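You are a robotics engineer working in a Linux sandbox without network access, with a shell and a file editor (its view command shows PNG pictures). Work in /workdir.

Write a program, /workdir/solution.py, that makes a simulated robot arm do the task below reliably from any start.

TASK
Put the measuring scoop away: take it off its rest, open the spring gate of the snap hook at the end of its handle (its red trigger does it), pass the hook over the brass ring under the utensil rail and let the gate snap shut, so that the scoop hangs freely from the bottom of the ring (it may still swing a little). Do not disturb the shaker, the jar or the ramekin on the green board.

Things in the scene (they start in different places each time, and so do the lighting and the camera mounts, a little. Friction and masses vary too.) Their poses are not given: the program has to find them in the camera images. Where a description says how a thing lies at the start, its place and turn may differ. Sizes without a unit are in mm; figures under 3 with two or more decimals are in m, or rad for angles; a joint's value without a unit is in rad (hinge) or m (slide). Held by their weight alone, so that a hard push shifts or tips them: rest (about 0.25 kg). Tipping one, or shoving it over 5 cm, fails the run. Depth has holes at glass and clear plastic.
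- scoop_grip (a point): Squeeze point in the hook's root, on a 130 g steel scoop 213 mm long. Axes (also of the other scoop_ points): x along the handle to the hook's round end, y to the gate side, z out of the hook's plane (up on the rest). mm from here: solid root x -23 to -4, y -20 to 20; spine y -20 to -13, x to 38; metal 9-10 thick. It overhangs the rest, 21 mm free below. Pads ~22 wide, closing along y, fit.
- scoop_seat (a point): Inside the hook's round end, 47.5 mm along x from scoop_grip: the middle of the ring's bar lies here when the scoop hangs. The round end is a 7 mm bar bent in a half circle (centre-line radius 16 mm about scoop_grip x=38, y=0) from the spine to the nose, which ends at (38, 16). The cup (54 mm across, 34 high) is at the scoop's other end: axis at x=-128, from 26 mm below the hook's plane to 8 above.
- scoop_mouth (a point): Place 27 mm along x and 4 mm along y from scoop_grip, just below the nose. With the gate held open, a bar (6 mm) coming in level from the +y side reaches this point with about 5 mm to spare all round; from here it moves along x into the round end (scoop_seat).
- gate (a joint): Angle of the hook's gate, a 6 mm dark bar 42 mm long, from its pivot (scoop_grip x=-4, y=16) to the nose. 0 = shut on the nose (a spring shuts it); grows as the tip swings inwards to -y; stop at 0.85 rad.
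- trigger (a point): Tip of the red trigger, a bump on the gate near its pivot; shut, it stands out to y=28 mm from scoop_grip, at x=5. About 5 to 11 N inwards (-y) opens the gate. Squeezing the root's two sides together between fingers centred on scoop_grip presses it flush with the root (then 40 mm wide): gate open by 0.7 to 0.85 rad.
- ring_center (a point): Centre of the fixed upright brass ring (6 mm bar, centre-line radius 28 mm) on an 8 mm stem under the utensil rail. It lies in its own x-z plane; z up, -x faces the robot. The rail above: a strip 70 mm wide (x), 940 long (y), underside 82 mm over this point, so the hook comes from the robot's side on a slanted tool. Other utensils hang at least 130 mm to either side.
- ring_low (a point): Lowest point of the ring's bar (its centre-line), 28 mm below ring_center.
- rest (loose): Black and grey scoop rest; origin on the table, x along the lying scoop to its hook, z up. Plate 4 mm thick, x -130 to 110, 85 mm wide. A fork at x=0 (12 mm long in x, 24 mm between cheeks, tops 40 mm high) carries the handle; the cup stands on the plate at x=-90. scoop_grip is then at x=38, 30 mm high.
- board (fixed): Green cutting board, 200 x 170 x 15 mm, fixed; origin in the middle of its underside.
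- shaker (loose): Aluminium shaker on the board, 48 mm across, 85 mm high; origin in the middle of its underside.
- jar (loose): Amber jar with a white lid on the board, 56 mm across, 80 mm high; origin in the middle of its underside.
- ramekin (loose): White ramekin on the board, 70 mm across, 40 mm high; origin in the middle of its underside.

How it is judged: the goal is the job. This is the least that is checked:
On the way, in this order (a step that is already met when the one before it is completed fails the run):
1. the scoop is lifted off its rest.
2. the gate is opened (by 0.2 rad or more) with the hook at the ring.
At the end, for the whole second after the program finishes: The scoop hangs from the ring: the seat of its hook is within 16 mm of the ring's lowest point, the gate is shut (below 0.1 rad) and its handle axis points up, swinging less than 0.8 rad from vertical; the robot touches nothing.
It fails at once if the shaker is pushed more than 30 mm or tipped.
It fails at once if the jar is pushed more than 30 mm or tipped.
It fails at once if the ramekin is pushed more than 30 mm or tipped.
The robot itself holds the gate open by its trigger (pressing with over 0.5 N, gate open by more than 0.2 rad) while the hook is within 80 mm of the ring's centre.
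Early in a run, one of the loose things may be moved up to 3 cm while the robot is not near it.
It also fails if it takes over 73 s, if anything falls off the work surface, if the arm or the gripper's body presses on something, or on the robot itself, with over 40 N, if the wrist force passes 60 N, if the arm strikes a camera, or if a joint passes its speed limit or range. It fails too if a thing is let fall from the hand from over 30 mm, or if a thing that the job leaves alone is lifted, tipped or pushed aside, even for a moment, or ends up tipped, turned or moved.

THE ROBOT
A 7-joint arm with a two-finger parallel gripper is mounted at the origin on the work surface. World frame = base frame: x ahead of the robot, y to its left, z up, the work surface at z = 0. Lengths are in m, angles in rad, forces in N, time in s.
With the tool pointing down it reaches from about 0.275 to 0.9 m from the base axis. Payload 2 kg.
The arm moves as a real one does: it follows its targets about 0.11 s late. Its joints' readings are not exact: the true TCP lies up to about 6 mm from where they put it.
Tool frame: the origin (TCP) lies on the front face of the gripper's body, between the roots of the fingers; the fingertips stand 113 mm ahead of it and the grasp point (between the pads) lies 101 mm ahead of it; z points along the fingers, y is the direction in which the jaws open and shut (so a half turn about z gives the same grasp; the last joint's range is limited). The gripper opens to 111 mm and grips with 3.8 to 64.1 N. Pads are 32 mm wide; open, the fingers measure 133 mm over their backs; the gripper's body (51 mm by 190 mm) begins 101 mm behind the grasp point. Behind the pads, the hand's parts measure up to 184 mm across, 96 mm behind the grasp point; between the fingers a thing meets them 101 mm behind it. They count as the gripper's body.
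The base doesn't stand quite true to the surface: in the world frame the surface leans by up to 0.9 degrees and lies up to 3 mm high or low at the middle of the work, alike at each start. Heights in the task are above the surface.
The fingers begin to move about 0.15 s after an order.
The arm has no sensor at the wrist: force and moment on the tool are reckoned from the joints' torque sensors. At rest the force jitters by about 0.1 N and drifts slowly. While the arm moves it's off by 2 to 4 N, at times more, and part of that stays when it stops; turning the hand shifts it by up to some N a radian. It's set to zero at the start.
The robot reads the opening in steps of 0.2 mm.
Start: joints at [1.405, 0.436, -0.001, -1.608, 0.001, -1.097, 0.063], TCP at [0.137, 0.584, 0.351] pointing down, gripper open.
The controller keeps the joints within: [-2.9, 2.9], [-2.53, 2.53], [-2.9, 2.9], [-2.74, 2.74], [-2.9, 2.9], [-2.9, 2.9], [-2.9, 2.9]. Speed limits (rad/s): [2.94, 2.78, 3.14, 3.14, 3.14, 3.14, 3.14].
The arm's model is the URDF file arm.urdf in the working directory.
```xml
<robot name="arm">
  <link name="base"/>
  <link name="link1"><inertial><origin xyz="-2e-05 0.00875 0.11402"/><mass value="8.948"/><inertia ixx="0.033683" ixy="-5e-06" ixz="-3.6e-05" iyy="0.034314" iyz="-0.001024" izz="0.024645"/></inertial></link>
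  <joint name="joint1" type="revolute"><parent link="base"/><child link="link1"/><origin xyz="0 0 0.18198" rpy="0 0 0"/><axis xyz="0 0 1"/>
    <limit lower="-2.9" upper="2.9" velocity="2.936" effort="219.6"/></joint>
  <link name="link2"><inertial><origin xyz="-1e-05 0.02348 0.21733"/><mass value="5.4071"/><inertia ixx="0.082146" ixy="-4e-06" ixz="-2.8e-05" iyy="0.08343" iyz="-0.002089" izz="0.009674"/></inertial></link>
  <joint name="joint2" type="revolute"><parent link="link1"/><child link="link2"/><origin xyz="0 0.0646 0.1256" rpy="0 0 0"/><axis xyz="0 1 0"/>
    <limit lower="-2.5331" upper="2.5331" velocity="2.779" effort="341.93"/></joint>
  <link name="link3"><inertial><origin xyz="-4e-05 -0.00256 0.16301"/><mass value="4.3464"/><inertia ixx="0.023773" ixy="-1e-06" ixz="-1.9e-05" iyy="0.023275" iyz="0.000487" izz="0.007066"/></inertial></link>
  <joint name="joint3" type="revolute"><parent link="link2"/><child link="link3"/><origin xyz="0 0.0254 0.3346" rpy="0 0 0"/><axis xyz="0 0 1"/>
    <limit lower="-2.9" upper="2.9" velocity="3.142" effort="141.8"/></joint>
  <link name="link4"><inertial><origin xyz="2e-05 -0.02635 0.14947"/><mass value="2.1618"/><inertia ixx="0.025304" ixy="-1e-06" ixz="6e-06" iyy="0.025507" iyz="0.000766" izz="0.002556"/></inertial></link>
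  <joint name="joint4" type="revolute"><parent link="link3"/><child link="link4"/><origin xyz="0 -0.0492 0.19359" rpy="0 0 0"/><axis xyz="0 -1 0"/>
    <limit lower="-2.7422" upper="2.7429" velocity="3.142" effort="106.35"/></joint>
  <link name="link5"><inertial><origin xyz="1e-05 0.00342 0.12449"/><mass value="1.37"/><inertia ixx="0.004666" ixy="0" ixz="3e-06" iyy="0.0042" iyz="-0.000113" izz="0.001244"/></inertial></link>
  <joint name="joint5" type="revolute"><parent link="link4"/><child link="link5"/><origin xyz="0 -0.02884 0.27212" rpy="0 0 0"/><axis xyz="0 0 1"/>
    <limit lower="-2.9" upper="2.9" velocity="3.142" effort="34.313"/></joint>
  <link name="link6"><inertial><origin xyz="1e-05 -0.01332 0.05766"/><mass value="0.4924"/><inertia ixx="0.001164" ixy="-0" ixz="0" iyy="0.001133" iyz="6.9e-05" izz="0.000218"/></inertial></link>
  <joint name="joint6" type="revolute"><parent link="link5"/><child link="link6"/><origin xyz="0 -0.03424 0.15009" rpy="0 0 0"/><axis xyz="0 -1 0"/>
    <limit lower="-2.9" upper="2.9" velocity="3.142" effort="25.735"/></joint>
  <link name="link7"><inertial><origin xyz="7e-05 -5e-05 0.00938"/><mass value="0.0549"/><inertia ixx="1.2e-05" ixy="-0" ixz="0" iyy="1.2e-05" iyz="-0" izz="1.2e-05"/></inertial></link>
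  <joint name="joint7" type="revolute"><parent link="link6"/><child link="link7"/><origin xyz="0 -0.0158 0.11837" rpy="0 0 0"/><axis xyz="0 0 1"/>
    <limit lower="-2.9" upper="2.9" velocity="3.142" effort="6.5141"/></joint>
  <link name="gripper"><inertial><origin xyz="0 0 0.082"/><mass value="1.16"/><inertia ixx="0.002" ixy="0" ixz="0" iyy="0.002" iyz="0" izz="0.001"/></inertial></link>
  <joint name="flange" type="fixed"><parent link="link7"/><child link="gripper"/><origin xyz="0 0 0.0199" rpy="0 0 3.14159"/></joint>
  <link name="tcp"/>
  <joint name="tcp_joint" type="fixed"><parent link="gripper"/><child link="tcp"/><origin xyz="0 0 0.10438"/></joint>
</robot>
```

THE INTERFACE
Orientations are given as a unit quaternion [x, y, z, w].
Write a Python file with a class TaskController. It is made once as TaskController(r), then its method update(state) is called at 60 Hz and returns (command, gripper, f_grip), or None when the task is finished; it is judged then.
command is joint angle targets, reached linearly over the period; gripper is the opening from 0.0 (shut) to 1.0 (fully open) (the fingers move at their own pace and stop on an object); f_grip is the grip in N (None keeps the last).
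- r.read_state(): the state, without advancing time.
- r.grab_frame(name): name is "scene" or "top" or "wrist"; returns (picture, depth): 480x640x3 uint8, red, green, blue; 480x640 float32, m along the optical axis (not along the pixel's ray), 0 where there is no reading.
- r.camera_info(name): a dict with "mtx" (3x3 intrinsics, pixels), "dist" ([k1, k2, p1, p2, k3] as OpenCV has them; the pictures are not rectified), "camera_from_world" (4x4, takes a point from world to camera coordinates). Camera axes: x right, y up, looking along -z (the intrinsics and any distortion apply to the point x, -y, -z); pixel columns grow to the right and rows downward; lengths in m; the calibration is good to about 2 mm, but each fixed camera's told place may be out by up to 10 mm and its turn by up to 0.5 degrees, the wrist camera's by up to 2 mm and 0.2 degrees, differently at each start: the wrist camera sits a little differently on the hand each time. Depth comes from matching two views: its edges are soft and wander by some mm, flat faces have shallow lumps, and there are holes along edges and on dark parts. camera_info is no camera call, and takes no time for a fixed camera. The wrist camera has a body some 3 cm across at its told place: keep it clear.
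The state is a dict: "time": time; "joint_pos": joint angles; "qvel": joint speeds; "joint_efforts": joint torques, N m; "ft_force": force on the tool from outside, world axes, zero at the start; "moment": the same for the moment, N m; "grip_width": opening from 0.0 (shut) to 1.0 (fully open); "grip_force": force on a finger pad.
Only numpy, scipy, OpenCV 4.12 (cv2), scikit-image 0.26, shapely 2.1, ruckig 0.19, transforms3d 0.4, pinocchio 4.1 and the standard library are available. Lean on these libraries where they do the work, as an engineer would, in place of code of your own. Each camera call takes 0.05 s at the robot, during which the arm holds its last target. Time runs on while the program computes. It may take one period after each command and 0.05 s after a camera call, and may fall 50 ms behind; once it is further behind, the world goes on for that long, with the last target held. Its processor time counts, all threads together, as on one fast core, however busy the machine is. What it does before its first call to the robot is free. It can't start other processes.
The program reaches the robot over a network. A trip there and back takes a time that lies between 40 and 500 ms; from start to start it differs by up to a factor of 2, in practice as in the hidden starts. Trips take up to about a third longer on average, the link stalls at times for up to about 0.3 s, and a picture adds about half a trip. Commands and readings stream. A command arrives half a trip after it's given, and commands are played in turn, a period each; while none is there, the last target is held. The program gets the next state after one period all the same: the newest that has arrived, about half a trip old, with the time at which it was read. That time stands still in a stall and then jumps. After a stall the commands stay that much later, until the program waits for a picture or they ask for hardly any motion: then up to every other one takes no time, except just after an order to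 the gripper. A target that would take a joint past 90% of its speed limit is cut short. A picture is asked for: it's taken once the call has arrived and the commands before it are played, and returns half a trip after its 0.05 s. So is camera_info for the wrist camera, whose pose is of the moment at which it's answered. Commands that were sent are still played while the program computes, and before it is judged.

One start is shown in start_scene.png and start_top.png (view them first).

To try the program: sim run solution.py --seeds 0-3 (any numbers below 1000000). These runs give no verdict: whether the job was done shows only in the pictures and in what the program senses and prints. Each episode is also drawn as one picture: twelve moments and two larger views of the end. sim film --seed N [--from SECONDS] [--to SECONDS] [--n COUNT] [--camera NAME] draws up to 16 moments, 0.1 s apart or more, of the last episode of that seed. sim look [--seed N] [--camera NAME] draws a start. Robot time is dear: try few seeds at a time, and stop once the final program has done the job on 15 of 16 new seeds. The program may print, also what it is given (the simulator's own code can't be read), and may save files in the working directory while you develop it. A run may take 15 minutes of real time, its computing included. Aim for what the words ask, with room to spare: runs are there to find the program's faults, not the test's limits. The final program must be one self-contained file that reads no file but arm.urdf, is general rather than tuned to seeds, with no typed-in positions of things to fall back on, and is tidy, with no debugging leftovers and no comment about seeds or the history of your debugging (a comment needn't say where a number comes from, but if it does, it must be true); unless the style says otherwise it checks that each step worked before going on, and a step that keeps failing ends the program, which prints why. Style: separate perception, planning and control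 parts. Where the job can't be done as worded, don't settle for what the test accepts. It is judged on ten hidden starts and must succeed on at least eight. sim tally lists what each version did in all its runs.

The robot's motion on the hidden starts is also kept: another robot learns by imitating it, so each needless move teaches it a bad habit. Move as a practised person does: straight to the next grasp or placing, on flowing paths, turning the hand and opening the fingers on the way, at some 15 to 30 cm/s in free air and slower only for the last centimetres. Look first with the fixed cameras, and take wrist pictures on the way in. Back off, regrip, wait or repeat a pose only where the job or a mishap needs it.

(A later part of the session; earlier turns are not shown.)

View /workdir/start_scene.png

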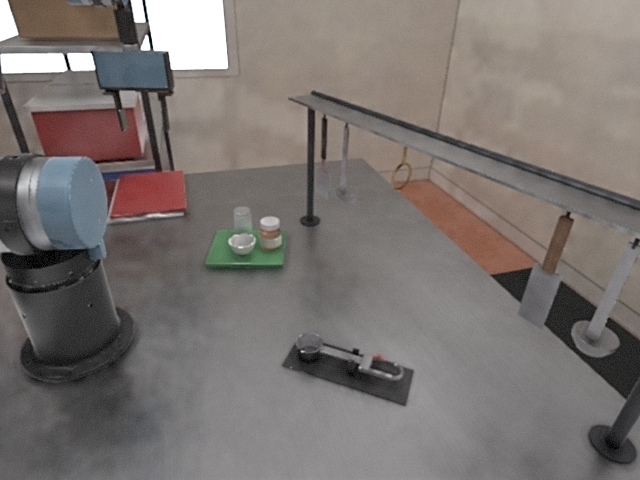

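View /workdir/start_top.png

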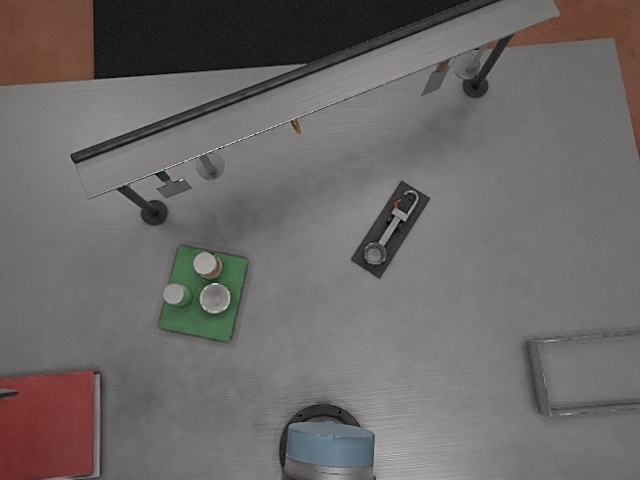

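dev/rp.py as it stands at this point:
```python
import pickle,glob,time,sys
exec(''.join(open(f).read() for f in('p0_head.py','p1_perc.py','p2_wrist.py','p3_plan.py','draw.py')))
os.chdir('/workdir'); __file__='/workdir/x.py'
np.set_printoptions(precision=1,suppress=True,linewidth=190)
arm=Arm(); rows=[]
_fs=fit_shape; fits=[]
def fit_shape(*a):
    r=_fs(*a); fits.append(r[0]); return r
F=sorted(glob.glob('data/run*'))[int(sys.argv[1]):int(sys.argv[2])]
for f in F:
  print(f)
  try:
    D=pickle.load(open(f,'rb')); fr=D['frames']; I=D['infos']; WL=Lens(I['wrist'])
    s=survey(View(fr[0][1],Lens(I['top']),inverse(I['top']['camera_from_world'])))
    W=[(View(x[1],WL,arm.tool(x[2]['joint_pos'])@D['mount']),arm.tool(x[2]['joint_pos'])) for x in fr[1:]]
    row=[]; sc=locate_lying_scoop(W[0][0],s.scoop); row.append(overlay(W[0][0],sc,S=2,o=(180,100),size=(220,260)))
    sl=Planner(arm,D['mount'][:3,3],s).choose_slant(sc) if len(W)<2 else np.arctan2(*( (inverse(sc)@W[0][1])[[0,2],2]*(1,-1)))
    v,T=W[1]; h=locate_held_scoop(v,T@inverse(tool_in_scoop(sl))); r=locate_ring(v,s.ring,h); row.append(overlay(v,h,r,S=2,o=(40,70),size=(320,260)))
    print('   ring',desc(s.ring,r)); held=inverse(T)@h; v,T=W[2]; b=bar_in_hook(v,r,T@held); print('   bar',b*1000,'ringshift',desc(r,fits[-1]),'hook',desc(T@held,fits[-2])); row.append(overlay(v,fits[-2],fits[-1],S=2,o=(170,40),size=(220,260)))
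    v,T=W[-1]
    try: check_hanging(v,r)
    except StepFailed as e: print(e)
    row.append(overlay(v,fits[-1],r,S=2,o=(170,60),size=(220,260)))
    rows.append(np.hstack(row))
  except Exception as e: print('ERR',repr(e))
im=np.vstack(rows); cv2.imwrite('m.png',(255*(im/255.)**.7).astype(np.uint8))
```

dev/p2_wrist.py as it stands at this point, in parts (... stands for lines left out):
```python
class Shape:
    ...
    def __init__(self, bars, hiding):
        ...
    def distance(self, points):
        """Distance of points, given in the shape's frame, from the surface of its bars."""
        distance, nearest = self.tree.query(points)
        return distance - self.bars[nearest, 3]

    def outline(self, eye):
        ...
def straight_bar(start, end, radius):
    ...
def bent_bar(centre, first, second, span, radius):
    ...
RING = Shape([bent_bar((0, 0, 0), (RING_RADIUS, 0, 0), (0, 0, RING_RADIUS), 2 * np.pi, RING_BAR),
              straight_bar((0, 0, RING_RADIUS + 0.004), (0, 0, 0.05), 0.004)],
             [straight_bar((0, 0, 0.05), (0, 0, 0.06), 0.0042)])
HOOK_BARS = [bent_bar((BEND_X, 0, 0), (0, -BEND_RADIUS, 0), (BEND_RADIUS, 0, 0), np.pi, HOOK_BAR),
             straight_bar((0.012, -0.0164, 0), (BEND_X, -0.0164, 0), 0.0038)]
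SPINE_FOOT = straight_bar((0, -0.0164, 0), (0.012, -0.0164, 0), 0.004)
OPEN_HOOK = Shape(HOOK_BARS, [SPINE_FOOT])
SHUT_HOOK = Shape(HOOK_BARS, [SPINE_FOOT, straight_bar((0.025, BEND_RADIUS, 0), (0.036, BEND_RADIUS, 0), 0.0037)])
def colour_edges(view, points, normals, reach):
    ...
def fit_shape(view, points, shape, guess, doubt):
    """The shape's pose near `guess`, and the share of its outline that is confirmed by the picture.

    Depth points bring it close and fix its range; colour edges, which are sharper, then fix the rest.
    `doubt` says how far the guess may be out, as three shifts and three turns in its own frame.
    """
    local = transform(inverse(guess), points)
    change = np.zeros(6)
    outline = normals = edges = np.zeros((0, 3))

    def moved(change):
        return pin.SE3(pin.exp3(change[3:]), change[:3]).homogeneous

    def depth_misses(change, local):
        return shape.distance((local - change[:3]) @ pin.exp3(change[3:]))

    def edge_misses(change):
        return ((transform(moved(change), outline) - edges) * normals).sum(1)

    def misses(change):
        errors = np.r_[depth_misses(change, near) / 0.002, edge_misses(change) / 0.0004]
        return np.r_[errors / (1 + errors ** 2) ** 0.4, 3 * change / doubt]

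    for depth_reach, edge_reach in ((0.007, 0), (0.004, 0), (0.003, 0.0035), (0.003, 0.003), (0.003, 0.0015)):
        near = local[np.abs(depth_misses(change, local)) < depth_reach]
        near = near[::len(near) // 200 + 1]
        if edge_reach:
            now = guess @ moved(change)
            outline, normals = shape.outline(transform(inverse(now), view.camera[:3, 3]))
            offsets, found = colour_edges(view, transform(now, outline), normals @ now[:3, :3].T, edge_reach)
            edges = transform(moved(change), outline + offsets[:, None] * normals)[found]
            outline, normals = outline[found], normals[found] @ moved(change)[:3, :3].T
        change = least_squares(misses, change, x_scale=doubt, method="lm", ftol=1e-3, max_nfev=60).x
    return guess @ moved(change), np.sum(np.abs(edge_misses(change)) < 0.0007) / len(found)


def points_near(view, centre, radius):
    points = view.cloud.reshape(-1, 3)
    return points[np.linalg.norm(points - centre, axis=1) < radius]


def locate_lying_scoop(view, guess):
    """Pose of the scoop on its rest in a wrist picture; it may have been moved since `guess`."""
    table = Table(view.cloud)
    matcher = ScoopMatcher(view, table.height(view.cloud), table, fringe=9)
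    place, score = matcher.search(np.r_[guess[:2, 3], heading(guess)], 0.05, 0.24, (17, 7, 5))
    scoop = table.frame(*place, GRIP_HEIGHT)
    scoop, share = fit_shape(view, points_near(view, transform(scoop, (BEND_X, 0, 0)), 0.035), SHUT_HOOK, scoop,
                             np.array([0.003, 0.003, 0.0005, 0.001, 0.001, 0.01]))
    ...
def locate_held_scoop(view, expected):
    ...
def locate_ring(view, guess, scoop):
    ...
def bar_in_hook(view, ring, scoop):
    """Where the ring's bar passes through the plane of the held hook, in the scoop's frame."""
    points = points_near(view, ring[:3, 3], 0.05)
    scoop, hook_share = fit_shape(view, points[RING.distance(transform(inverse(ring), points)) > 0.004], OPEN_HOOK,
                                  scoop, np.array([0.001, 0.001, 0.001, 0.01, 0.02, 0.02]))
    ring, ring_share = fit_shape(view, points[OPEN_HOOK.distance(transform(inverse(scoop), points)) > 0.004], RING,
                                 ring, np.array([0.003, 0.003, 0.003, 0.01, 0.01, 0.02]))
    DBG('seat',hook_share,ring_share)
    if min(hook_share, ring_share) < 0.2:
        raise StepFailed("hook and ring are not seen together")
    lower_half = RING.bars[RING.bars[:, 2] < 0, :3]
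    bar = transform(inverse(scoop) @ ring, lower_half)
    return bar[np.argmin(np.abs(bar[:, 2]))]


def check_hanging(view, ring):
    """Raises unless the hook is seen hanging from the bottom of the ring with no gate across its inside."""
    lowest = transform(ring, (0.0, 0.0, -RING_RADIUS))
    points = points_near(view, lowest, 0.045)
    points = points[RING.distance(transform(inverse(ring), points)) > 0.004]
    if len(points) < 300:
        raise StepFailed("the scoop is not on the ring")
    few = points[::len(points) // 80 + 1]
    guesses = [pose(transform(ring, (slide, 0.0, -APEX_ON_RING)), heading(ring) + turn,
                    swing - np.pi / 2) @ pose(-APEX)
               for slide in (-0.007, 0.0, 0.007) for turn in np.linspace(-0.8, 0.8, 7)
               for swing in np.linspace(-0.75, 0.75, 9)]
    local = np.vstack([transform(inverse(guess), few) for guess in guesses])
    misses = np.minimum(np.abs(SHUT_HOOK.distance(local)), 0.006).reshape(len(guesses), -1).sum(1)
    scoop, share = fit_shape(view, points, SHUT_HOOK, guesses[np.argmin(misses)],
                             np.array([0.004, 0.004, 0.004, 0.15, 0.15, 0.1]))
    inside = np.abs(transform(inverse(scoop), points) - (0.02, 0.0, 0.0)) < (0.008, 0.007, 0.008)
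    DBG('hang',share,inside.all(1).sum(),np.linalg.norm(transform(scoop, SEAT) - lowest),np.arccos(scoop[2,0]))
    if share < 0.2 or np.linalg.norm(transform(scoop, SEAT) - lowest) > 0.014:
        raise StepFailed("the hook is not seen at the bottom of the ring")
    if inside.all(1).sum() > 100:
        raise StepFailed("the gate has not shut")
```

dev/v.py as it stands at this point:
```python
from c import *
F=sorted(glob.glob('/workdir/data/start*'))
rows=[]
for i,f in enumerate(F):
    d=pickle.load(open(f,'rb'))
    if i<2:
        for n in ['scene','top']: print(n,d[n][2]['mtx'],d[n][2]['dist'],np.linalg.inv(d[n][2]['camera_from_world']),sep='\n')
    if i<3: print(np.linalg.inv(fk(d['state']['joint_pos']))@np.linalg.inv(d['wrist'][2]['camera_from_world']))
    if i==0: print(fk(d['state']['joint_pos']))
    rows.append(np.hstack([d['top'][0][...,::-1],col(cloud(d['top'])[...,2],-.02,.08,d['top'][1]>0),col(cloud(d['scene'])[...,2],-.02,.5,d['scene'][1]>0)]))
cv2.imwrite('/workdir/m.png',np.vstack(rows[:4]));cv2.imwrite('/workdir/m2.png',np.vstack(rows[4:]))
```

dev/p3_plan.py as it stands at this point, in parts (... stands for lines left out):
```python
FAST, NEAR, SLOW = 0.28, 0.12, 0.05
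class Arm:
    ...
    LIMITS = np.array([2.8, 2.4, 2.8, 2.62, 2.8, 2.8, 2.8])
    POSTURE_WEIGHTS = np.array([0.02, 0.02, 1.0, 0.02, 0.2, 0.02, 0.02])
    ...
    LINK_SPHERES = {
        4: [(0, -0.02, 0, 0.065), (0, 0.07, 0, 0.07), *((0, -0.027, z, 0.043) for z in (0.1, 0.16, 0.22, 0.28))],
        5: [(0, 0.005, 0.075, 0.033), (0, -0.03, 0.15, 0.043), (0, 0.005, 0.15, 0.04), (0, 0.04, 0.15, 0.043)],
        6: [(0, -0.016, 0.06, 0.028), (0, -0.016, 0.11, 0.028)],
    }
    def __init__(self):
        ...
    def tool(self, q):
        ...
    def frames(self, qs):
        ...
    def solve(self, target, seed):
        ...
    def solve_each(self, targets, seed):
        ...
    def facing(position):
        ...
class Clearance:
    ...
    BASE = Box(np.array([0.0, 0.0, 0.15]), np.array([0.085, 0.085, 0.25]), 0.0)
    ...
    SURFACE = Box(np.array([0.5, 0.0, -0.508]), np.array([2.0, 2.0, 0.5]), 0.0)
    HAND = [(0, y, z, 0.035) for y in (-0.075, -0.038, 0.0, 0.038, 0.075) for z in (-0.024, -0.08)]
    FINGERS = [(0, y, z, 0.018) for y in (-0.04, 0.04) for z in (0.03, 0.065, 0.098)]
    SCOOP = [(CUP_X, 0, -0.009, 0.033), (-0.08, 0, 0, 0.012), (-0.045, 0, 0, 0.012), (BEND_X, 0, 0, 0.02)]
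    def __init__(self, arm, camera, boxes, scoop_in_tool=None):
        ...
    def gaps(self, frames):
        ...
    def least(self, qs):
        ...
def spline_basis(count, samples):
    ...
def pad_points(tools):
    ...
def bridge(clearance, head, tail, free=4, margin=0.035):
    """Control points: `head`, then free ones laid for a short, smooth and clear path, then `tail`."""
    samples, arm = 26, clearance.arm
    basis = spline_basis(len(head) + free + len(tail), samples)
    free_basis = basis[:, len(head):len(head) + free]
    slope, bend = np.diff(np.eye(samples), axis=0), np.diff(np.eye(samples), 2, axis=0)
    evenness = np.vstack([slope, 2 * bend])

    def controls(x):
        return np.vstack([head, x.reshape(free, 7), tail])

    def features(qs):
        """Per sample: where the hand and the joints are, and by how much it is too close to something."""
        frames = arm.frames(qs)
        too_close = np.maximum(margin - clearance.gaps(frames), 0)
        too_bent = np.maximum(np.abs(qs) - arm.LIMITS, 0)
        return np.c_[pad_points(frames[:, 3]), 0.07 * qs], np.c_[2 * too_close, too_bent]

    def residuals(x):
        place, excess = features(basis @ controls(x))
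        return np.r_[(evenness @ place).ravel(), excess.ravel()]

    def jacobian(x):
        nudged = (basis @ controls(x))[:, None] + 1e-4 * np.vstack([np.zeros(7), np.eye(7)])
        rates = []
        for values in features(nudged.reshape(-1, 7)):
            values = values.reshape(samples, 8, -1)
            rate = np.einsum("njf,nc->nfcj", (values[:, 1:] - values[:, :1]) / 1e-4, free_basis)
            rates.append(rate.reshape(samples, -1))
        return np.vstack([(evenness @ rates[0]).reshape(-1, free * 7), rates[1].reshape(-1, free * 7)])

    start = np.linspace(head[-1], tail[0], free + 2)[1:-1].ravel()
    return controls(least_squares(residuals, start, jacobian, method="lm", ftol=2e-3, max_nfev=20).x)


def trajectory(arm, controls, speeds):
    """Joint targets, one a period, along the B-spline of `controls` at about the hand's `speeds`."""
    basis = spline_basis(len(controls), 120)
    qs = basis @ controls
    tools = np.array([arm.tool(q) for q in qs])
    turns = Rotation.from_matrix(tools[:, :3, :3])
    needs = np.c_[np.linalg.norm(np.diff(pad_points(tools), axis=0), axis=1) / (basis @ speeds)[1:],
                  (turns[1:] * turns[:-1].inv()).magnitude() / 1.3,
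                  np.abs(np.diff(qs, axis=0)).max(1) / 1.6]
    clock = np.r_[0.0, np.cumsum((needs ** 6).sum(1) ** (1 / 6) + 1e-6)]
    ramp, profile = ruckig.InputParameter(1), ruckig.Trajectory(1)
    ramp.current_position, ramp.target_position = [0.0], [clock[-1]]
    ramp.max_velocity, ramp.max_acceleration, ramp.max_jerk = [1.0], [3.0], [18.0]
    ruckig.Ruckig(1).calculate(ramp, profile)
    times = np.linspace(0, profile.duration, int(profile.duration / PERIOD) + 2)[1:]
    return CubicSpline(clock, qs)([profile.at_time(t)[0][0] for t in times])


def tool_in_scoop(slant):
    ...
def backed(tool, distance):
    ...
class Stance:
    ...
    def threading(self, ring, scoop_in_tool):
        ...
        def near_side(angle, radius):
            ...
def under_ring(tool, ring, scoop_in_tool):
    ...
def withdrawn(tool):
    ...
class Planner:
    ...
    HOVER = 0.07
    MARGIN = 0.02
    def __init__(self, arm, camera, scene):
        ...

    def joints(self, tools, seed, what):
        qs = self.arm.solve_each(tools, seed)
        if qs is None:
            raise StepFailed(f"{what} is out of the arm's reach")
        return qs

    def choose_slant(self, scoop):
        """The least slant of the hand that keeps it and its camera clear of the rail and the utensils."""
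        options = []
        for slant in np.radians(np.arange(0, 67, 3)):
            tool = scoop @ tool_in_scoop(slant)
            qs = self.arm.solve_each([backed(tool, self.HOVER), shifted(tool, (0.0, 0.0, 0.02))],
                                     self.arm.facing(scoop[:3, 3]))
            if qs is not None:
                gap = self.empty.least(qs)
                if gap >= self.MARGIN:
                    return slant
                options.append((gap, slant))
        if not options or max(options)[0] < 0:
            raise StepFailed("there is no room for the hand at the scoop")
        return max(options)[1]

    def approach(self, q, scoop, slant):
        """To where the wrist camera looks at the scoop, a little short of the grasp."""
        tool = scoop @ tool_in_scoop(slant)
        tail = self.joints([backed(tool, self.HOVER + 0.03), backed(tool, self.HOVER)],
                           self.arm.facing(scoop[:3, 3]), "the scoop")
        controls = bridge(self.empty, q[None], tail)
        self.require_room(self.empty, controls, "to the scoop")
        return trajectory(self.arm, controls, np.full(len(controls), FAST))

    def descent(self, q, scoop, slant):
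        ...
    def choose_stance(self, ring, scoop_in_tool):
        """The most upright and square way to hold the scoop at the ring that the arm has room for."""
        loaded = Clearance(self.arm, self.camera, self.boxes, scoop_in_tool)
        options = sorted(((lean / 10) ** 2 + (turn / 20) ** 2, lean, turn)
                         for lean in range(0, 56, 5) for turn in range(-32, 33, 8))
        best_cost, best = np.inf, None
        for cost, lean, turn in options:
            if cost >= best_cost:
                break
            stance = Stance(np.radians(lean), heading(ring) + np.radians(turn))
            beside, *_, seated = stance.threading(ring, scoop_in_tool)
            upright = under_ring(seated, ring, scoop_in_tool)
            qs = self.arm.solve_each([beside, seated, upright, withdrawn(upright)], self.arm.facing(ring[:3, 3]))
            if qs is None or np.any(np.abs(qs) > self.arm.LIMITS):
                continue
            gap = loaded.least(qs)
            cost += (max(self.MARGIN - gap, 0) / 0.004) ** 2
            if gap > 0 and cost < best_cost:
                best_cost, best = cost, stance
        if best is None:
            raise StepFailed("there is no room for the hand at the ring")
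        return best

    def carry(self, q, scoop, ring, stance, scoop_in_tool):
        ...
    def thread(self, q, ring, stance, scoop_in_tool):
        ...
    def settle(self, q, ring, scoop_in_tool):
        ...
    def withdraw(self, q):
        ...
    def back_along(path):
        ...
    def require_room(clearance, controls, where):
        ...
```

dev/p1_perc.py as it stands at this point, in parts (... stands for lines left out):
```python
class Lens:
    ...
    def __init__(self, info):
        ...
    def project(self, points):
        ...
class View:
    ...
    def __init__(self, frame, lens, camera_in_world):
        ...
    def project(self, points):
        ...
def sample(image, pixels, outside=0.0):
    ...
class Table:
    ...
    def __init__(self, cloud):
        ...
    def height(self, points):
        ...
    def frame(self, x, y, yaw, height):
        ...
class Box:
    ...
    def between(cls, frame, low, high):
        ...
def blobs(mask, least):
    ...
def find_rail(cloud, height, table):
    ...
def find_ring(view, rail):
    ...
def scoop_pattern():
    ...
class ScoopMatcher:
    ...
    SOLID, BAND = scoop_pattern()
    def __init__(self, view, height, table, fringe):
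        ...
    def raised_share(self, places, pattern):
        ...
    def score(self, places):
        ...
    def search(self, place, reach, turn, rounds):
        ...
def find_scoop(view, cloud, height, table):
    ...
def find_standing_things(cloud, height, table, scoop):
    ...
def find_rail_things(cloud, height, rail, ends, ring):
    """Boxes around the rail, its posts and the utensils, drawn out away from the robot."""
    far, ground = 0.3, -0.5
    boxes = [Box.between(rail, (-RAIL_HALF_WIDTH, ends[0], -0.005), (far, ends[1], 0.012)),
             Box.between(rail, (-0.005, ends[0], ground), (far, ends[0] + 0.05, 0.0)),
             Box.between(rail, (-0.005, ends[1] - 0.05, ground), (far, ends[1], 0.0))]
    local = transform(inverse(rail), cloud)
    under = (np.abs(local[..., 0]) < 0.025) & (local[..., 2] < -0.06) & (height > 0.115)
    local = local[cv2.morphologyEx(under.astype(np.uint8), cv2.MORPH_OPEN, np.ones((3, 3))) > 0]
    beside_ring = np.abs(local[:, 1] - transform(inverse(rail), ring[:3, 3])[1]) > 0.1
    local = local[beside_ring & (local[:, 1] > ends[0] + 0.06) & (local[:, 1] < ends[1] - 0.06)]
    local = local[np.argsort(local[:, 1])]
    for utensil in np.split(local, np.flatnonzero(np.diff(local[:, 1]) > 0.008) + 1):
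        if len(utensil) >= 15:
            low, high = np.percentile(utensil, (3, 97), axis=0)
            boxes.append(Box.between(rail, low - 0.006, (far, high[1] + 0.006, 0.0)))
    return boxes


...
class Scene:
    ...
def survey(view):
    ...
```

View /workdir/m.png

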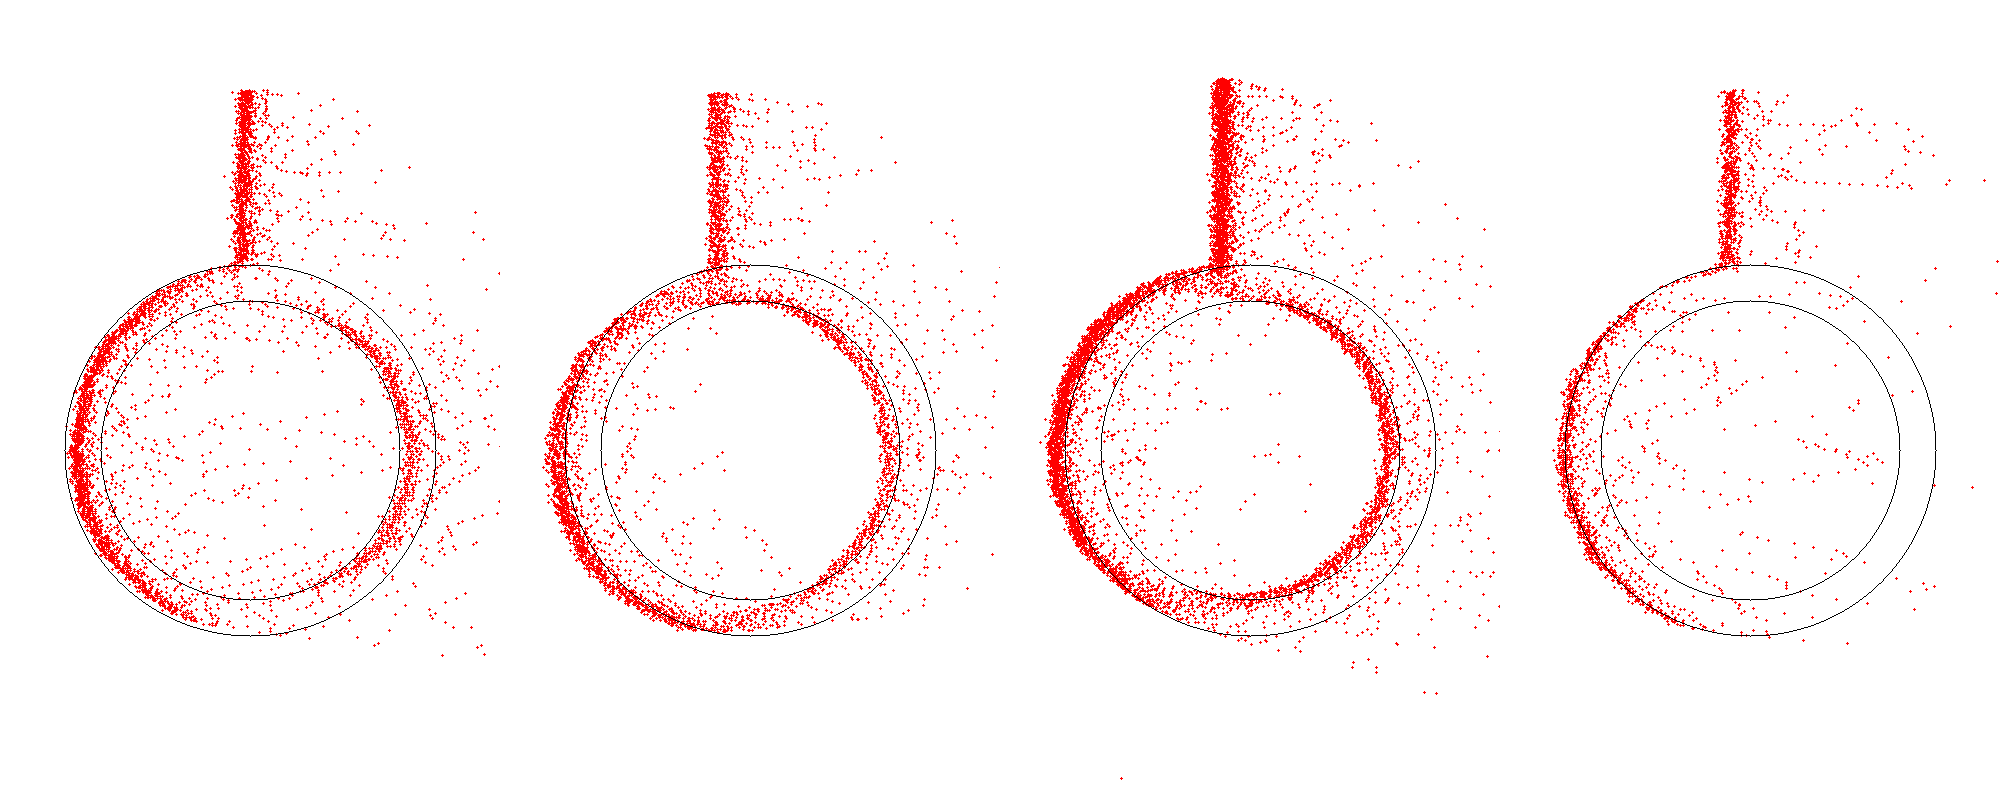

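```bash
cd /workdir/dev; python3 - <<'E'
s=open('p2_wrist.py').read()
s=s.replace('''from the surface of its bars."""
        distance, nearest = self.tree.query(points)
        return distance - self.bars[nearest, 3]
''','''from the centre lines of its bars."""
        return self.tree.query(points)[0]
''')
s=s.replace('''def points_near(view, centre, radius):
    points = view.cloud.reshape(-1, 3)
    return points[np.linalg.norm(points - centre, axis=1) < radius]
''','''def points_near(view, centre, radius):
    """Depth points around `centre`, each pushed along its ray from a bar's face to its middle."""
    points = view.cloud.reshape(-1, 3)
    points = points[np.abs(points[:, 2] - centre[2]) < radius]
    points = points[np.linalg.norm(points - centre, axis=1) < radius]
    rays = points - view.camera[:3, 3]
    return points + 0.0025 * rays / np.linalg.norm(rays, axis=1, keepdims=True)
''')
s=s.replace("((0.007, 0), (0.004, 0), (0.003, 0.0035), (0.003, 0.003), (0.003, 0.0015))","((0.009, 0), (0.006, 0), (0.005, 0.0035), (0.005, 0.003), (0.005, 0.0015))")
s=s.replace("np.abs(depth_misses(change, local))","depth_misses(change, local)").replace("near) / 0.002","near) / 0.003")
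s=s.replace("points)) > 0.004]","points)) > 0.006]").replace("np.minimum(np.abs(SHUT_HOOK.distance(local)), 0.006)","np.minimum(SHUT_HOOK.distance(local), 0.008)")
s=s.replace("max_nfev=60","max_nfev=80")
open('p2_wrist.py','w').write(s)
E
OMP_NUM_THREADS=1 python3 t9.py | head -12; OMP_NUM_THREADS=1 python3 rp.py 0 2
cat > st.py <<'E'
import pickle,glob,time,sys,collections
exec(''.join(open(f).read() for f in('p0_head.py','p1_perc.py','p2_wrist.py','p3_plan.py','draw.py')))
os.chdir('/workdir'); __file__='/workdir/x.py'
np.set_printoptions(precision=2,suppress=True,linewidth=190)
arm=Arm(); q0=np.array([1.405, 0.436, -0.001, -1.608, 0.001, -1.097, 0.063]); cam=np.array([.079,.0187,-.0837])
S=[]
for f in sorted(glob.glob('data/start*')):
    t=pickle.load(open(f,'rb'))['top']; v=View(t[:2],Lens(t[2]),inverse(t[2]['camera_from_world'])); s=survey(v)
    tb=Table(v.cloud); n=len(find_standing_things(v.cloud,tb.height(v.cloud),tb,s.scoop)); 
    S.append((s,s.boxes[:-n],[b for b in s.boxes[-n:] if abs(transform(inverse(s.ring),b.centre)[0]-.015)>.02 or b.half[0]>.028 or b.half[1]>.028]))
rng=np.random.default_rng(int(sys.argv[1])); cnt=collections.Counter(); R=[]
for it in range(int(sys.argv[2])):
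    i,j=rng.integers(len(S),size=2); seed=rng.integers(1e9); g=np.random.default_rng(seed)
    M=shifted(pose(S[i][0].ring[:3,3],g.uniform(-.15,.15))@pose(-S[i][0].ring[:3,3]),(*g.uniform(-.02,.02,2),0))
    rb=[Box(transform(M,b.centre),b.half,b.yaw+heading(M)) for b in S[i][1]]; ring=M@S[i][0].ring
    sc=pose(S[j][0].scoop[:3,3]+(*g.uniform(-.03,.01,2),0),g.uniform(-.65,.65))
    s=Scene(sc,ring,rb+S[j][2]); P=Planner(arm,cam,s); rel=transform(inverse(ring),sc[:3,3]); stage='slant'
    try:
        t0=time.time(); sl=P.choose_slant(sc); sit=inverse(tool_in_scoop(sl)); stage='appr'
        a=P.approach(q0,sc,sl); b=P.descent(a[-1],sc,sl); stage='stance'; st=P.choose_stance(ring,sit); stage='carry'
        c=P.carry(b[-1],sc,ring,st,sit); stage='thread'
        r2=ring@pose(g.uniform(-.012,.012,3)*(1,1,.4),g.uniform(-.1,.1)); sit=sit@pose((-.003,0,0),.07)
        e=P.thread(c[-1],r2,st,sit); h=P.settle(e[-1],r2,sit); w=P.withdraw(h[-1])
        L=Clearance(arm,cam,s.boxes,sit); LH=Clearance(arm,cam,s.boxes+[P.hoop],sit)
        ln=lambda tr:(lambda p:np.linalg.norm(np.diff(p,axis=0),axis=1).sum()/np.linalg.norm(p[0]-p[-1]))(pad_points(np.array([arm.tool(q) for q in tr])))
        al=np.vstack([a,b,c,e,h,w])
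        row=[np.degrees(sl),np.degrees(st.lean),P.empty.least(a)*1e3,P.empty.least(b)*1e3,LH.least(c[25:])*1e3,L.least(np.vstack([e,h]))*1e3,ln(a),ln(c),len(c)/60,abs(np.diff(al,axis=0)).max()*60,abs(np.diff(al,2,axis=0)).max()*3600,abs(al[:,3]).max(),time.time()-t0]
        R.append(row); cnt['ok']+=1
        if min(row[2:6])<10 or row[10]>25 or row[7]>1.8: print('  weak',i,j,np.array(row))
    except StepFailed as e: cnt[stage]+=1; print(stage,i,j,e,'rel',rel[:2],'yaw',round(np.degrees(heading(sc)-heading(ring))),'ring',ring[:2,3],round(np.degrees(heading(ring))))
print(cnt); print('slant lean gap_a gap_d gap_c gap_t len_a len_c T_c qd qdd q4 cpu'); print(np.percentile(R,[0,5,50,80,95,100],axis=0))
E
OMP_NUM_THREADS=1 python3 st.py 0 200
```

```text
finger depth [np.float32(182.14813), np.float32(161.00005), np.float32(87.10356)]
hook [ 0.3 -0.2 -1.9  0.  -0.   0.6] 0.96 range ratio 1.009
ring [-2.  -0.3  0.2 -0.  -0.   0. ] 0.75 range ratio 0.991
finger depth [np.float32(174.64343), np.float32(155.42406), np.float32(85.871735)]
hook [ 1.1 -0.7 -2.1  0.  -0.   1.4] 0.95 range ratio 1.011
ring [ 2.5  1.5  0.5  0.1  0.2 -0.6] 0.97 range ratio 1.012
finger depth [np.float32(179.787), np.float32(159.65099), np.float32(320.81296)]
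hook [-0.2 -0.5 -1.2 -0.   0.   0.9] 0.86 range ratio 1.005
ring [ 2.   0.7 -0.5 -0.1  0.2 -0.4] 0.96 range ratio 1.011
finger depth [np.float32(181.31973), np.float32(159.07654), np.float32(88.48123)]
hook [ 3.2 -0.9 -3.   0.  -0.   1.7] 0.91 range ratio 1.021
ring [-30.8   0.4   2.6  -0.1   0.    0.1] 0.89 range ratio 0.881
data/run_1799220953242094685.pkl
    dbg lying 0.869 0.941
    dbg held 0.826 0.0
    dbg ring 0.935
   ring [-12.6  -6.1  -4.8  -0.4  -0.1   3. ]
    dbg seat 0.775 0.874
   bar [44.1  3.   0.3] ringshift [ 0.   0.6 -1.1 -0.1  0.  -0.1] hook [-0.  -0.1  0.  -0.   0.   0.1]
    dbg hang 0.814 0.0 0.006 0.195
data/run_1799220954626488678.pkl
    dbg lying 0.868 0.678
    dbg held 0.914 0.0
    dbg ring 0.838
   ring [-5.8  8.6 -2.5 -0.3 -0.   5.5]
    dbg seat 0.791 0.861
   bar [45.7 -3.5 -0. ] ringshift [-0.4 -0.6  0.2 -0.2  0.  -0.3] hook [-0.2 -0.   0.1 -0.   0.   0.1]
    dbg hang 0.752 0.0 0.006 0.246
  weak 8 9 [12.    0.   31.58 23.31  9.73  9.73  1.01  1.17  2.73  1.46  3.89  2.62  0.13]
  weak 8 14 [36.   15.   42.03 23.04  8.2  17.51  1.    1.13  2.4   1.56 10.82  2.62  0.17]
slant 13 8 there is no room for the hand at the scoop rel [ 0.05 -0.4 ] yaw -15 ring [0.58 0.06] -14
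slant 12 11 there is no room for the hand at the scoop rel [ 0.06 -0.32] yaw 2 ring [ 0.6  -0.04] -17
  weak 7 15 [66.   45.   30.13  5.87  4.34 34.15  1.01  1.14  3.13  1.59  5.79  2.63  0.22]
  weak 11 13 [66.   40.   25.17 19.24  9.41 31.28  1.01  1.14  2.2   1.57  7.35  2.62  0.23]
slant 5 10 there is no room for the hand at the scoop rel [0.02 0.37] yaw -16 ring [ 0.63 -0.04] 12
  weak 12 14 [33.   10.   41.81 21.02  9.73 23.49  1.    1.14  2.53  1.57  5.6   2.62  0.18]
  weak 0 9 [ 0.    0.   43.63 23.42 12.81 62.21  1.01  1.13  2.72  1.56 29.23  2.42  0.11]
  weak 10 14 [27.   10.   37.16 21.41  9.21 24.19  1.01  1.27  3.02  1.56  5.78  2.59  0.23]
slant 5 10 there is no room for the hand at the scoop rel [0.01 0.37] yaw -30 ring [ 0.6  -0.03] 7
  weak 8 10 [36.   15.   45.82 21.61  7.88 24.32  1.01  1.08  3.07  1.44  4.88  2.52  0.19]
slant 7 15 there is no room for the hand at the scoop rel [0.09 0.23] yaw -38 ring [0.56 0.09] 26
  weak 12 6 [ 0.    0.   68.08 23.67  9.81 64.37  1.01  1.14  2.6   1.57  5.49  2.62  0.09]
appr 10 15 the scoop is out of the arm's reach rel [-0.02  0.42] yaw -31 ring [ 0.57 -0.06] 0
  weak 8 15 [33.   10.   43.62 23.55  9.19 19.14  1.01  1.11  2.97  1.45  4.57  2.62  0.16]
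  weak 10 5 [33.   15.   56.18 23.14  8.03 22.    1.01  1.23  2.97  1.59  7.86  2.62  0.18]
slant 13 8 there is no room for the hand at the scoop rel [ 0.07 -0.39] yaw 20 ring [0.57 0.08] -14
  weak 12 0 [21.    0.   50.43 23.7   4.23 33.29  1.01  1.15  2.98  1.59  8.66  2.62  0.17]
  weak 7 4 [54.   40.   34.74 22.72 13.87  5.82  1.01  1.11  2.9   1.58 16.16  2.63  0.22]
  weak 5 1 [ 0.    0.   61.09 24.63  9.81 63.39  1.01  1.13  2.7   1.56  5.84  2.62  0.09]
  weak 10 15 [ 0.    0.   35.81 24.03  9.81 62.96  1.02  1.09  3.1   1.49  3.95  2.62  0.09]
slant 15 11 there is no room for the hand at the scoop rel [ 0.05 -0.24] yaw 24 ring [ 0.67 -0.13] -41
  weak 10 13 [33.   15.   39.51 23.91  8.9  31.78  1.    1.15  2.67  1.57 15.07  2.62  0.2 ]
  weak 10 6 [ 0.    0.   62.04 23.67  8.5  64.85  1.01  1.14  2.7   1.52  5.    2.62  0.12]
slant 3 12 there is no room for the hand at the scoop rel [ 0.04 -0.42] yaw 48 ring [0.65 0.07] -23
  weak 12 8 [66.   55.    2.83 -5.71  7.78 34.04  1.01  1.19  2.92  1.59  7.99  2.63  0.34]
  weak 8 15 [30.   10.   51.46 21.8   8.96 26.68  1.01  1.09  3.03  1.45  5.55  2.55  0.17]
  weak 9 7 [ 0.    0.   32.15 24.26  9.81 64.79  1.01  1.1   2.75  1.58  5.42  2.64  0.14]
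  weak 8 12 [21.   10.   53.99 24.1   9.6  41.41  1.01  1.15  2.82  1.58  4.83  2.62  0.2 ]
slant 15 8 there is no room for the hand at the scoop rel [ 0.04 -0.26] yaw 55 ring [ 0.67 -0.1 ] -36
  weak 9 3 [ 0.    0.   34.94 24.09  9.81 65.61  1.01  1.11  2.67  1.59  5.81  2.62  0.18]
slant 8 11 there is no room for the hand at the scoop rel [ 0.06 -0.32] yaw -13 ring [ 0.56 -0.04] -8
  weak 5 6 [ 0.    0.   62.07 23.67  9.81 68.33  1.01  1.14  2.65  1.57  5.33  2.62  0.13]
  weak 10 15 [ 0.    0.   28.43 24.03  9.81 62.96  1.02  1.09  3.08  1.49  3.94  2.59  0.1 ]
  weak 10 5 [30.   15.   36.2  23.22  7.81 34.23  1.    1.25  2.57  1.57 12.49  2.62  0.21]
appr 7 11 there is no clear path to the scoop rel [-0.12 -0.43] yaw -6 ring [0.54 0.07] 17
  weak 10 12 [24.   10.   45.59 22.19  8.87 31.35  1.    1.17  2.6   1.58  8.19  2.62  0.19]
slant 13 13 there is no room for the hand at the scoop rel [ 0.11 -0.38] yaw 45 ring [0.58 0.08] -21
slant 13 11 there is no room for the hand at the scoop rel [ 0.08 -0.41] yaw -14 ring [0.57 0.06] -11
slant 12 11 there is no room for the hand at the scoop rel [ 0.01 -0.34] yaw -3 ring [ 0.62 -0.03] -13
stance 6 2 there is no room for the hand at the ring rel [-0.18 -0.36] yaw 4 ring [0.64 0.21] 7
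  weak 4 15 [57.   35.   45.81 22.67  7.61 21.58  1.    1.14  3.4   1.57  6.05  2.63  0.21]
slant 8 12 there is no room for the hand at the scoop rel [ 0.  -0.3] yaw 35 ring [ 0.57 -0.03] -13
  weak 13 12 [42.   25.   28.57 10.12  9.55 32.19  1.    1.11  3.1   1.41 14.71  2.62  0.19]
  weak 4 13 [54.   35.   50.88 23.16  8.43 19.83  1.    1.09  2.87  1.57 18.25  2.63  0.24]
Counter({'ok': 183, 'slant': 14, 'appr': 2, 'stance': 1})
slant lean gap_a gap_d gap_c gap_t len_a len_c T_c qd qdd q4 cpu
[[ 0.    0.    2.83 -5.71  4.23  5.82  1.    1.06  2.2   1.39  3.17  2.35  0.07]
 [ 0.    0.   28.44 20.98  8.53 19.11  1.    1.08  2.45  1.45  3.8   2.41  0.08]
 [ 0.    0.   45.39 23.69 12.81 60.46  1.01  1.11  2.72  1.55  5.15  2.59  0.13]
 [27.    5.   89.2  24.3  14.2  64.64  1.01  1.14  2.94  1.57  6.68  2.62  0.17]
 [44.7  24.5  94.08 24.89 16.49 67.05  1.02  1.2   3.1   1.58 11.54  2.63  0.21]
 [66.   55.   94.89 25.13 19.27 68.33  1.07  1.28  3.47  1.59 29.23  2.67  0.34]]
```

```bash
cd /workdir/dev; python3 - <<'E'
s=open('p3_plan.py').read()
a=s.index("    HAND = "); b=s.index("    FINGERS")
s=s[:a]+'''    HAND = ([(0, y, z, 0.028) for y in (-0.068, -0.034, 0.0, 0.034, 0.068) for z in (-0.026, -0.078)]
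            + [(x, y, z, 0.01) for x in (-0.019, 0.019) for y in (-0.088, 0.088) for z in (-0.007, -0.097)])
'''+s[b:]
s=s.replace('''    def features(qs):
        """Per sample: where the hand and the joints are, and by how much it is too close to something."""
        frames = arm.frames(qs)
        too_close = np.maximum(margin - clearance.gaps(frames), 0)
        too_bent = np.maximum(np.abs(qs) - arm.LIMITS, 0)
        return np.c_[pad_points(frames[:, 3]), 0.07 * qs], np.c_[2 * too_close, too_bent]

    def residuals(x):
        place, excess = features(basis @ controls(x))
''','''    def features(qs, caution):
        """Per sample: where the hand and the joints are, and by how much they overstep their bounds."""
        frames = arm.frames(qs)
        excess = np.maximum(np.abs(qs) - arm.LIMITS, 0)
        if caution:
            excess = np.c_[excess, caution * np.maximum(margin - clearance.gaps(frames), 0)]
        return np.c_[pad_points(frames[:, 3]), 0.07 * qs], excess

    def residuals(x, caution):
        place, excess = features(basis @ controls(x), caution)
''')
s=s.replace("def jacobian(x):","def jacobian(x, caution):").replace("features(nudged.reshape(-1, 7))","features(nudged.reshape(-1, 7), caution)")
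a=s.index("    start = np.linspace(head"); b=s.index("def trajectory")
s=s[:a]+'''    # First the direct path; then it is bent away from things.
    x = np.linspace(head[-1], tail[0], free + 2)[1:-1].ravel()
    for caution in (0.0, 2.0):
        x = least_squares(residuals, x, jacobian, method="lm", ftol=2e-3, max_nfev=20, args=(caution,)).x
    return controls(x)


'''+s[b:]
s=s.replace('''[backed(tool, self.HOVER), shifted(tool, (0.0, 0.0, 0.02))],
                                     self.arm.facing(scoop[:3, 3]))''','''[*self.way_in(tool), tool, shifted(tool, (0.0, 0.0, 0.02))],
                                     self.arm.facing(scoop[:3, 3]))''')
s=s.replace('''        tail = self.joints([backed(tool, self.HOVER + 0.03), backed(tool, self.HOVER)],
                           self.arm.facing(scoop[:3, 3]), "the scoop")''','''        tail = self.joints(self.way_in(tool), self.arm.facing(scoop[:3, 3]), "the scoop")''')
s=s.replace('''    def choose_slant(''','''    def way_in(self, tool):
        return [backed(tool, self.HOVER + 0.03), backed(tool, self.HOVER)]

    def choose_slant(''')
s=s.replace("gap = loaded.least(qs)","gap = min(loaded.least(qs[:2]), unloaded.least(qs[2:]))")
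s=s.replace("        options = sorted(((lean","        unloaded = Clearance(self.arm, self.camera, self.boxes)\n        options = sorted(((lean")
open('p3_plan.py','w').write(s)
s=open('p1_perc.py').read()
s=s.replace("(-0.005, ends[0], ground), (far, ends[0] + 0.05, 0.0)","(0.0, ends[0], ground), (far, ends[0] + 0.045, 0.0)").replace("(-0.005, ends[1] - 0.05, ground)","(0.0, ends[1] - 0.045, ground)")
open('p1_perc.py','w').write(s)
s=open('st.py').read().replace("c[25:]","c[40:]"); open('st.py','w').write(s)
E
OMP_NUM_THREADS=1 python3 st.py 0 200;OMP_NUM_THREADS=1 python3 t2.py | grep -v -e thre -e appr -e carr
```

```text
  weak 8 9 [12.    0.   31.58 23.31  9.73  9.73  1.01  1.13  2.87  1.54  4.17  2.55  0.12]
  weak 8 14 [36.   15.   42.03 23.04  8.2  17.51  1.    1.13  2.42  1.56 10.27  2.62  0.2 ]
  weak 13 8 [66.   50.   31.55 20.22 13.25  6.07  1.01  1.13  2.6   1.59 12.13  2.64  0.24]
slant 12 11 there is no room for the hand at the scoop rel [ 0.06 -0.32] yaw 2 ring [ 0.6  -0.04] -17
  weak 11 13 [60.   35.   30.78 20.48  8.84 32.53  1.01  1.16  2.28  1.57 10.97  2.62  0.2 ]
  weak 5 10 [36.   15.    6.77  0.28 16.23 23.36  1.01  1.37  3.55  1.56  8.26  2.58  0.19]
  weak 12 14 [33.   10.   41.82 21.02  9.73 23.49  1.    1.15  2.57  1.57  5.76  2.63  0.17]
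  weak 10 14 [30.   10.   52.77 23.21  8.96 37.93  1.01  1.12  2.93  1.56  3.82  2.62  0.15]
slant 5 10 there is no room for the hand at the scoop rel [0.01 0.37] yaw -30 ring [ 0.6  -0.03] 7
  weak 8 10 [36.   15.   45.82 21.61  7.88 24.32  1.01  1.08  3.07  1.45  4.93  2.52  0.18]
slant 7 15 there is no room for the hand at the scoop rel [0.09 0.23] yaw -38 ring [0.56 0.09] 26
  weak 12 6 [ 0.    0.   68.25 23.67  9.81 64.37  1.01  1.14  2.6   1.58  5.53  2.62  0.1 ]
  weak 8 15 [33.   10.   43.62 23.55  9.19 19.14  1.01  1.11  2.98  1.46  4.55  2.62  0.15]
  weak 3 7 [36.   20.   45.39 23.69  6.93 25.96  1.    1.07  2.33  1.51  5.49  2.52  0.14]
  weak 10 5 [33.   15.   56.19 23.14  8.03 22.    1.01  1.15  2.52  1.57 24.02  2.62  0.18]
slant 13 8 there is no room for the hand at the scoop rel [ 0.07 -0.39] yaw 20 ring [0.57 0.08] -14
  weak 7 4 [54.   40.   34.74 22.72 13.87  5.82  1.01  1.1   2.62  1.58  7.05  2.63  0.2 ]
  weak 5 1 [ 0.    0.   61.05 24.63  9.81 63.39  1.01  1.13  2.67  1.55  5.38  2.62  0.1 ]
  weak 10 15 [ 0.    0.   35.81 24.03  9.81 62.96  1.02  1.09  3.08  1.49  3.93  2.62  0.09]
slant 15 11 there is no room for the hand at the scoop rel [ 0.05 -0.24] yaw 24 ring [ 0.67 -0.13] -41
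  weak 10 13 [33.   15.   39.5  23.91  8.9  31.78  1.    1.18  2.62  1.59 13.81  2.62  0.16]
  weak 10 6 [ 0.    0.   60.55 23.67  8.5  64.85  1.01  1.14  2.7   1.55  5.24  2.62  0.1 ]
slant 3 12 there is no room for the hand at the scoop rel [ 0.04 -0.42] yaw 48 ring [0.65 0.07] -23
  weak 12 8 [66.   55.    8.71  1.13 14.83 34.04  1.01  1.14  2.82  1.59  6.05  2.63  0.28]
  weak 8 15 [30.   10.   51.46 21.8   8.96 26.68  1.01  1.09  3.03  1.45  5.72  2.55  0.15]
  weak 9 7 [ 0.    0.   32.69 24.26  9.81 64.79  1.01  1.1   2.73  1.58  5.39  2.64  0.1 ]
  weak 8 12 [21.   10.   53.99 24.1   9.6  41.41  1.01  1.14  2.75  1.59  4.6   2.62  0.14]
slant 15 8 there is no room for the hand at the scoop rel [ 0.04 -0.26] yaw 55 ring [ 0.67 -0.1 ] -36
  weak 9 3 [ 0.    0.   31.66 24.09  9.81 65.61  1.01  1.11  2.68  1.58  6.33  2.62  0.11]
slant 8 11 there is no room for the hand at the scoop rel [ 0.06 -0.32] yaw -13 ring [ 0.56 -0.04] -8
  weak 5 6 [ 0.    0.   62.24 23.67  9.81 68.33  1.01  1.14  2.65  1.57  5.35  2.62  0.1 ]
  weak 10 15 [ 0.    0.   28.43 24.03  9.81 62.96  1.02  1.09  3.07  1.48  3.84  2.6   0.09]
  weak 10 5 [30.   15.   36.2  23.22  7.81 34.23  1.    1.27  2.63  1.58 10.94  2.62  0.2 ]
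  weak 7 11 [ 9.    0.   33.56 24.89  9.63 47.47  1.01  1.08  2.92  1.58  4.27  2.62  0.16]
  weak 10 12 [27.   15.   49.42 23.98  7.53 46.21  1.    1.16  2.63  1.58  7.47  2.62  0.16]
slant 13 13 there is no room for the hand at the scoop rel [ 0.11 -0.38] yaw 45 ring [0.58 0.08] -21
slant 13 11 there is no room for the hand at the scoop rel [ 0.08 -0.41] yaw -14 ring [0.57 0.06] -11
slant 12 11 there is no room for the hand at the scoop rel [ 0.01 -0.34] yaw -3 ring [ 0.62 -0.03] -13
  weak 6 2 [ 0.    0.   60.88 24.89 12.81  1.13  1.01  1.08  2.68  1.56  4.79  2.52  0.15]
  weak 4 15 [57.   35.   45.81 22.67  7.61 21.58  1.    1.16  3.4   1.57  6.04  2.62  0.22]
slant 8 12 there is no room for the hand at the scoop rel [ 0.  -0.3] yaw 35 ring [ 0.57 -0.03] -13
  weak 13 12 [45.   25.   32.29 17.07  9.53 19.56  1.    1.1   3.03  1.46 14.51  2.62  0.2 ]
  weak 4 13 [57.   35.   54.42 23.03  8.21  7.04  1.    1.14  2.43  1.54 12.83  2.62  0.22]
Counter({'ok': 188, 'slant': 12})
slant lean gap_a gap_d gap_c gap_t len_a len_c T_c qd qdd q4 cpu
[[ 0.    0.    6.77  0.28  6.93  1.13  1.    1.06  2.25  1.36  3.1   2.35  0.08]
 [ 0.    0.   29.11 20.49  8.86 16.48  1.    1.07  2.46  1.47  3.84  2.41  0.08]
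 [ 0.    0.   45.97 23.69 12.81 60.44  1.01  1.11  2.7   1.55  5.03  2.58  0.1 ]
 [27.    5.   86.87 24.3  14.39 64.71  1.01  1.14  2.93  1.57  6.34  2.62  0.14]
 [55.95 33.25 94.07 24.89 16.25 67.15  1.02  1.18  3.09  1.58 10.96  2.62  0.2 ]
 [66.   55.   94.89 25.13 19.27 68.33  1.02  1.37  3.6   1.6  24.02  2.65  0.28]]
slant 0 0.00 [ 0.47 -0.21] [0.74 0.02 0.29]
   stance [0. 0.] 0.00
slant 0 0.00 [0.48 0.17] [0.66 0.06 0.29]
   stance [0. 0.] 0.00
slant 0 0.00 [ 0.5  -0.16] [0.7  0.04 0.29]
   stance [0. 0.] 0.00
slant 0 0.00 [ 0.49 -0.18] [0.66 0.06 0.29]
   stance [0. 0.] 0.00
slant 12 0.00 [0.48 0.29] [0.62 0.02 0.29]
   stance [  0. -16.] 0.01
slant 6 0.00 [ 0.52 -0.28] [ 0.62 -0.03  0.29]
   stance [  0. -16.] 0.01
slant 0 0.00 [0.44 0.12] [0.66 0.19 0.29]
   stance [0. 0.] 0.00
slant 9 0.00 [ 0.54 -0.24] [0.55 0.09 0.29]
   stance [ 0. 24.] 0.01
slant 57 0.01 [ 0.55 -0.32] [ 0.58 -0.05  0.29]
   stance [40. 32.] 0.09
slant 66 0.03 [0.56 0.15] [0.62 0.02 0.29]
   stance [ 40. -32.] 0.11
slant 30 0.01 [0.57 0.35] [ 0.58 -0.06  0.29]
   stance [ 10. -24.] 0.04
slant 33 0.01 [ 0.58 -0.34] [ 0.72 -0.09  0.29]
   stance [10.  8.] 0.02
slant 39 0.02 [ 0.51 -0.32] [ 0.6  -0.04  0.29]
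   stance [20. -8.] 0.05
FAIL there is no room for the hand at the scoop
slant 9 0.00 [ 0.54 -0.26] [ 0.63 -0.11  0.29]
   stance [ 0. -8.] 0.00
slant 0 0.00 [0.55 0.36] [ 0.67 -0.11  0.29]
   stance [0. 0.] 0.00
```

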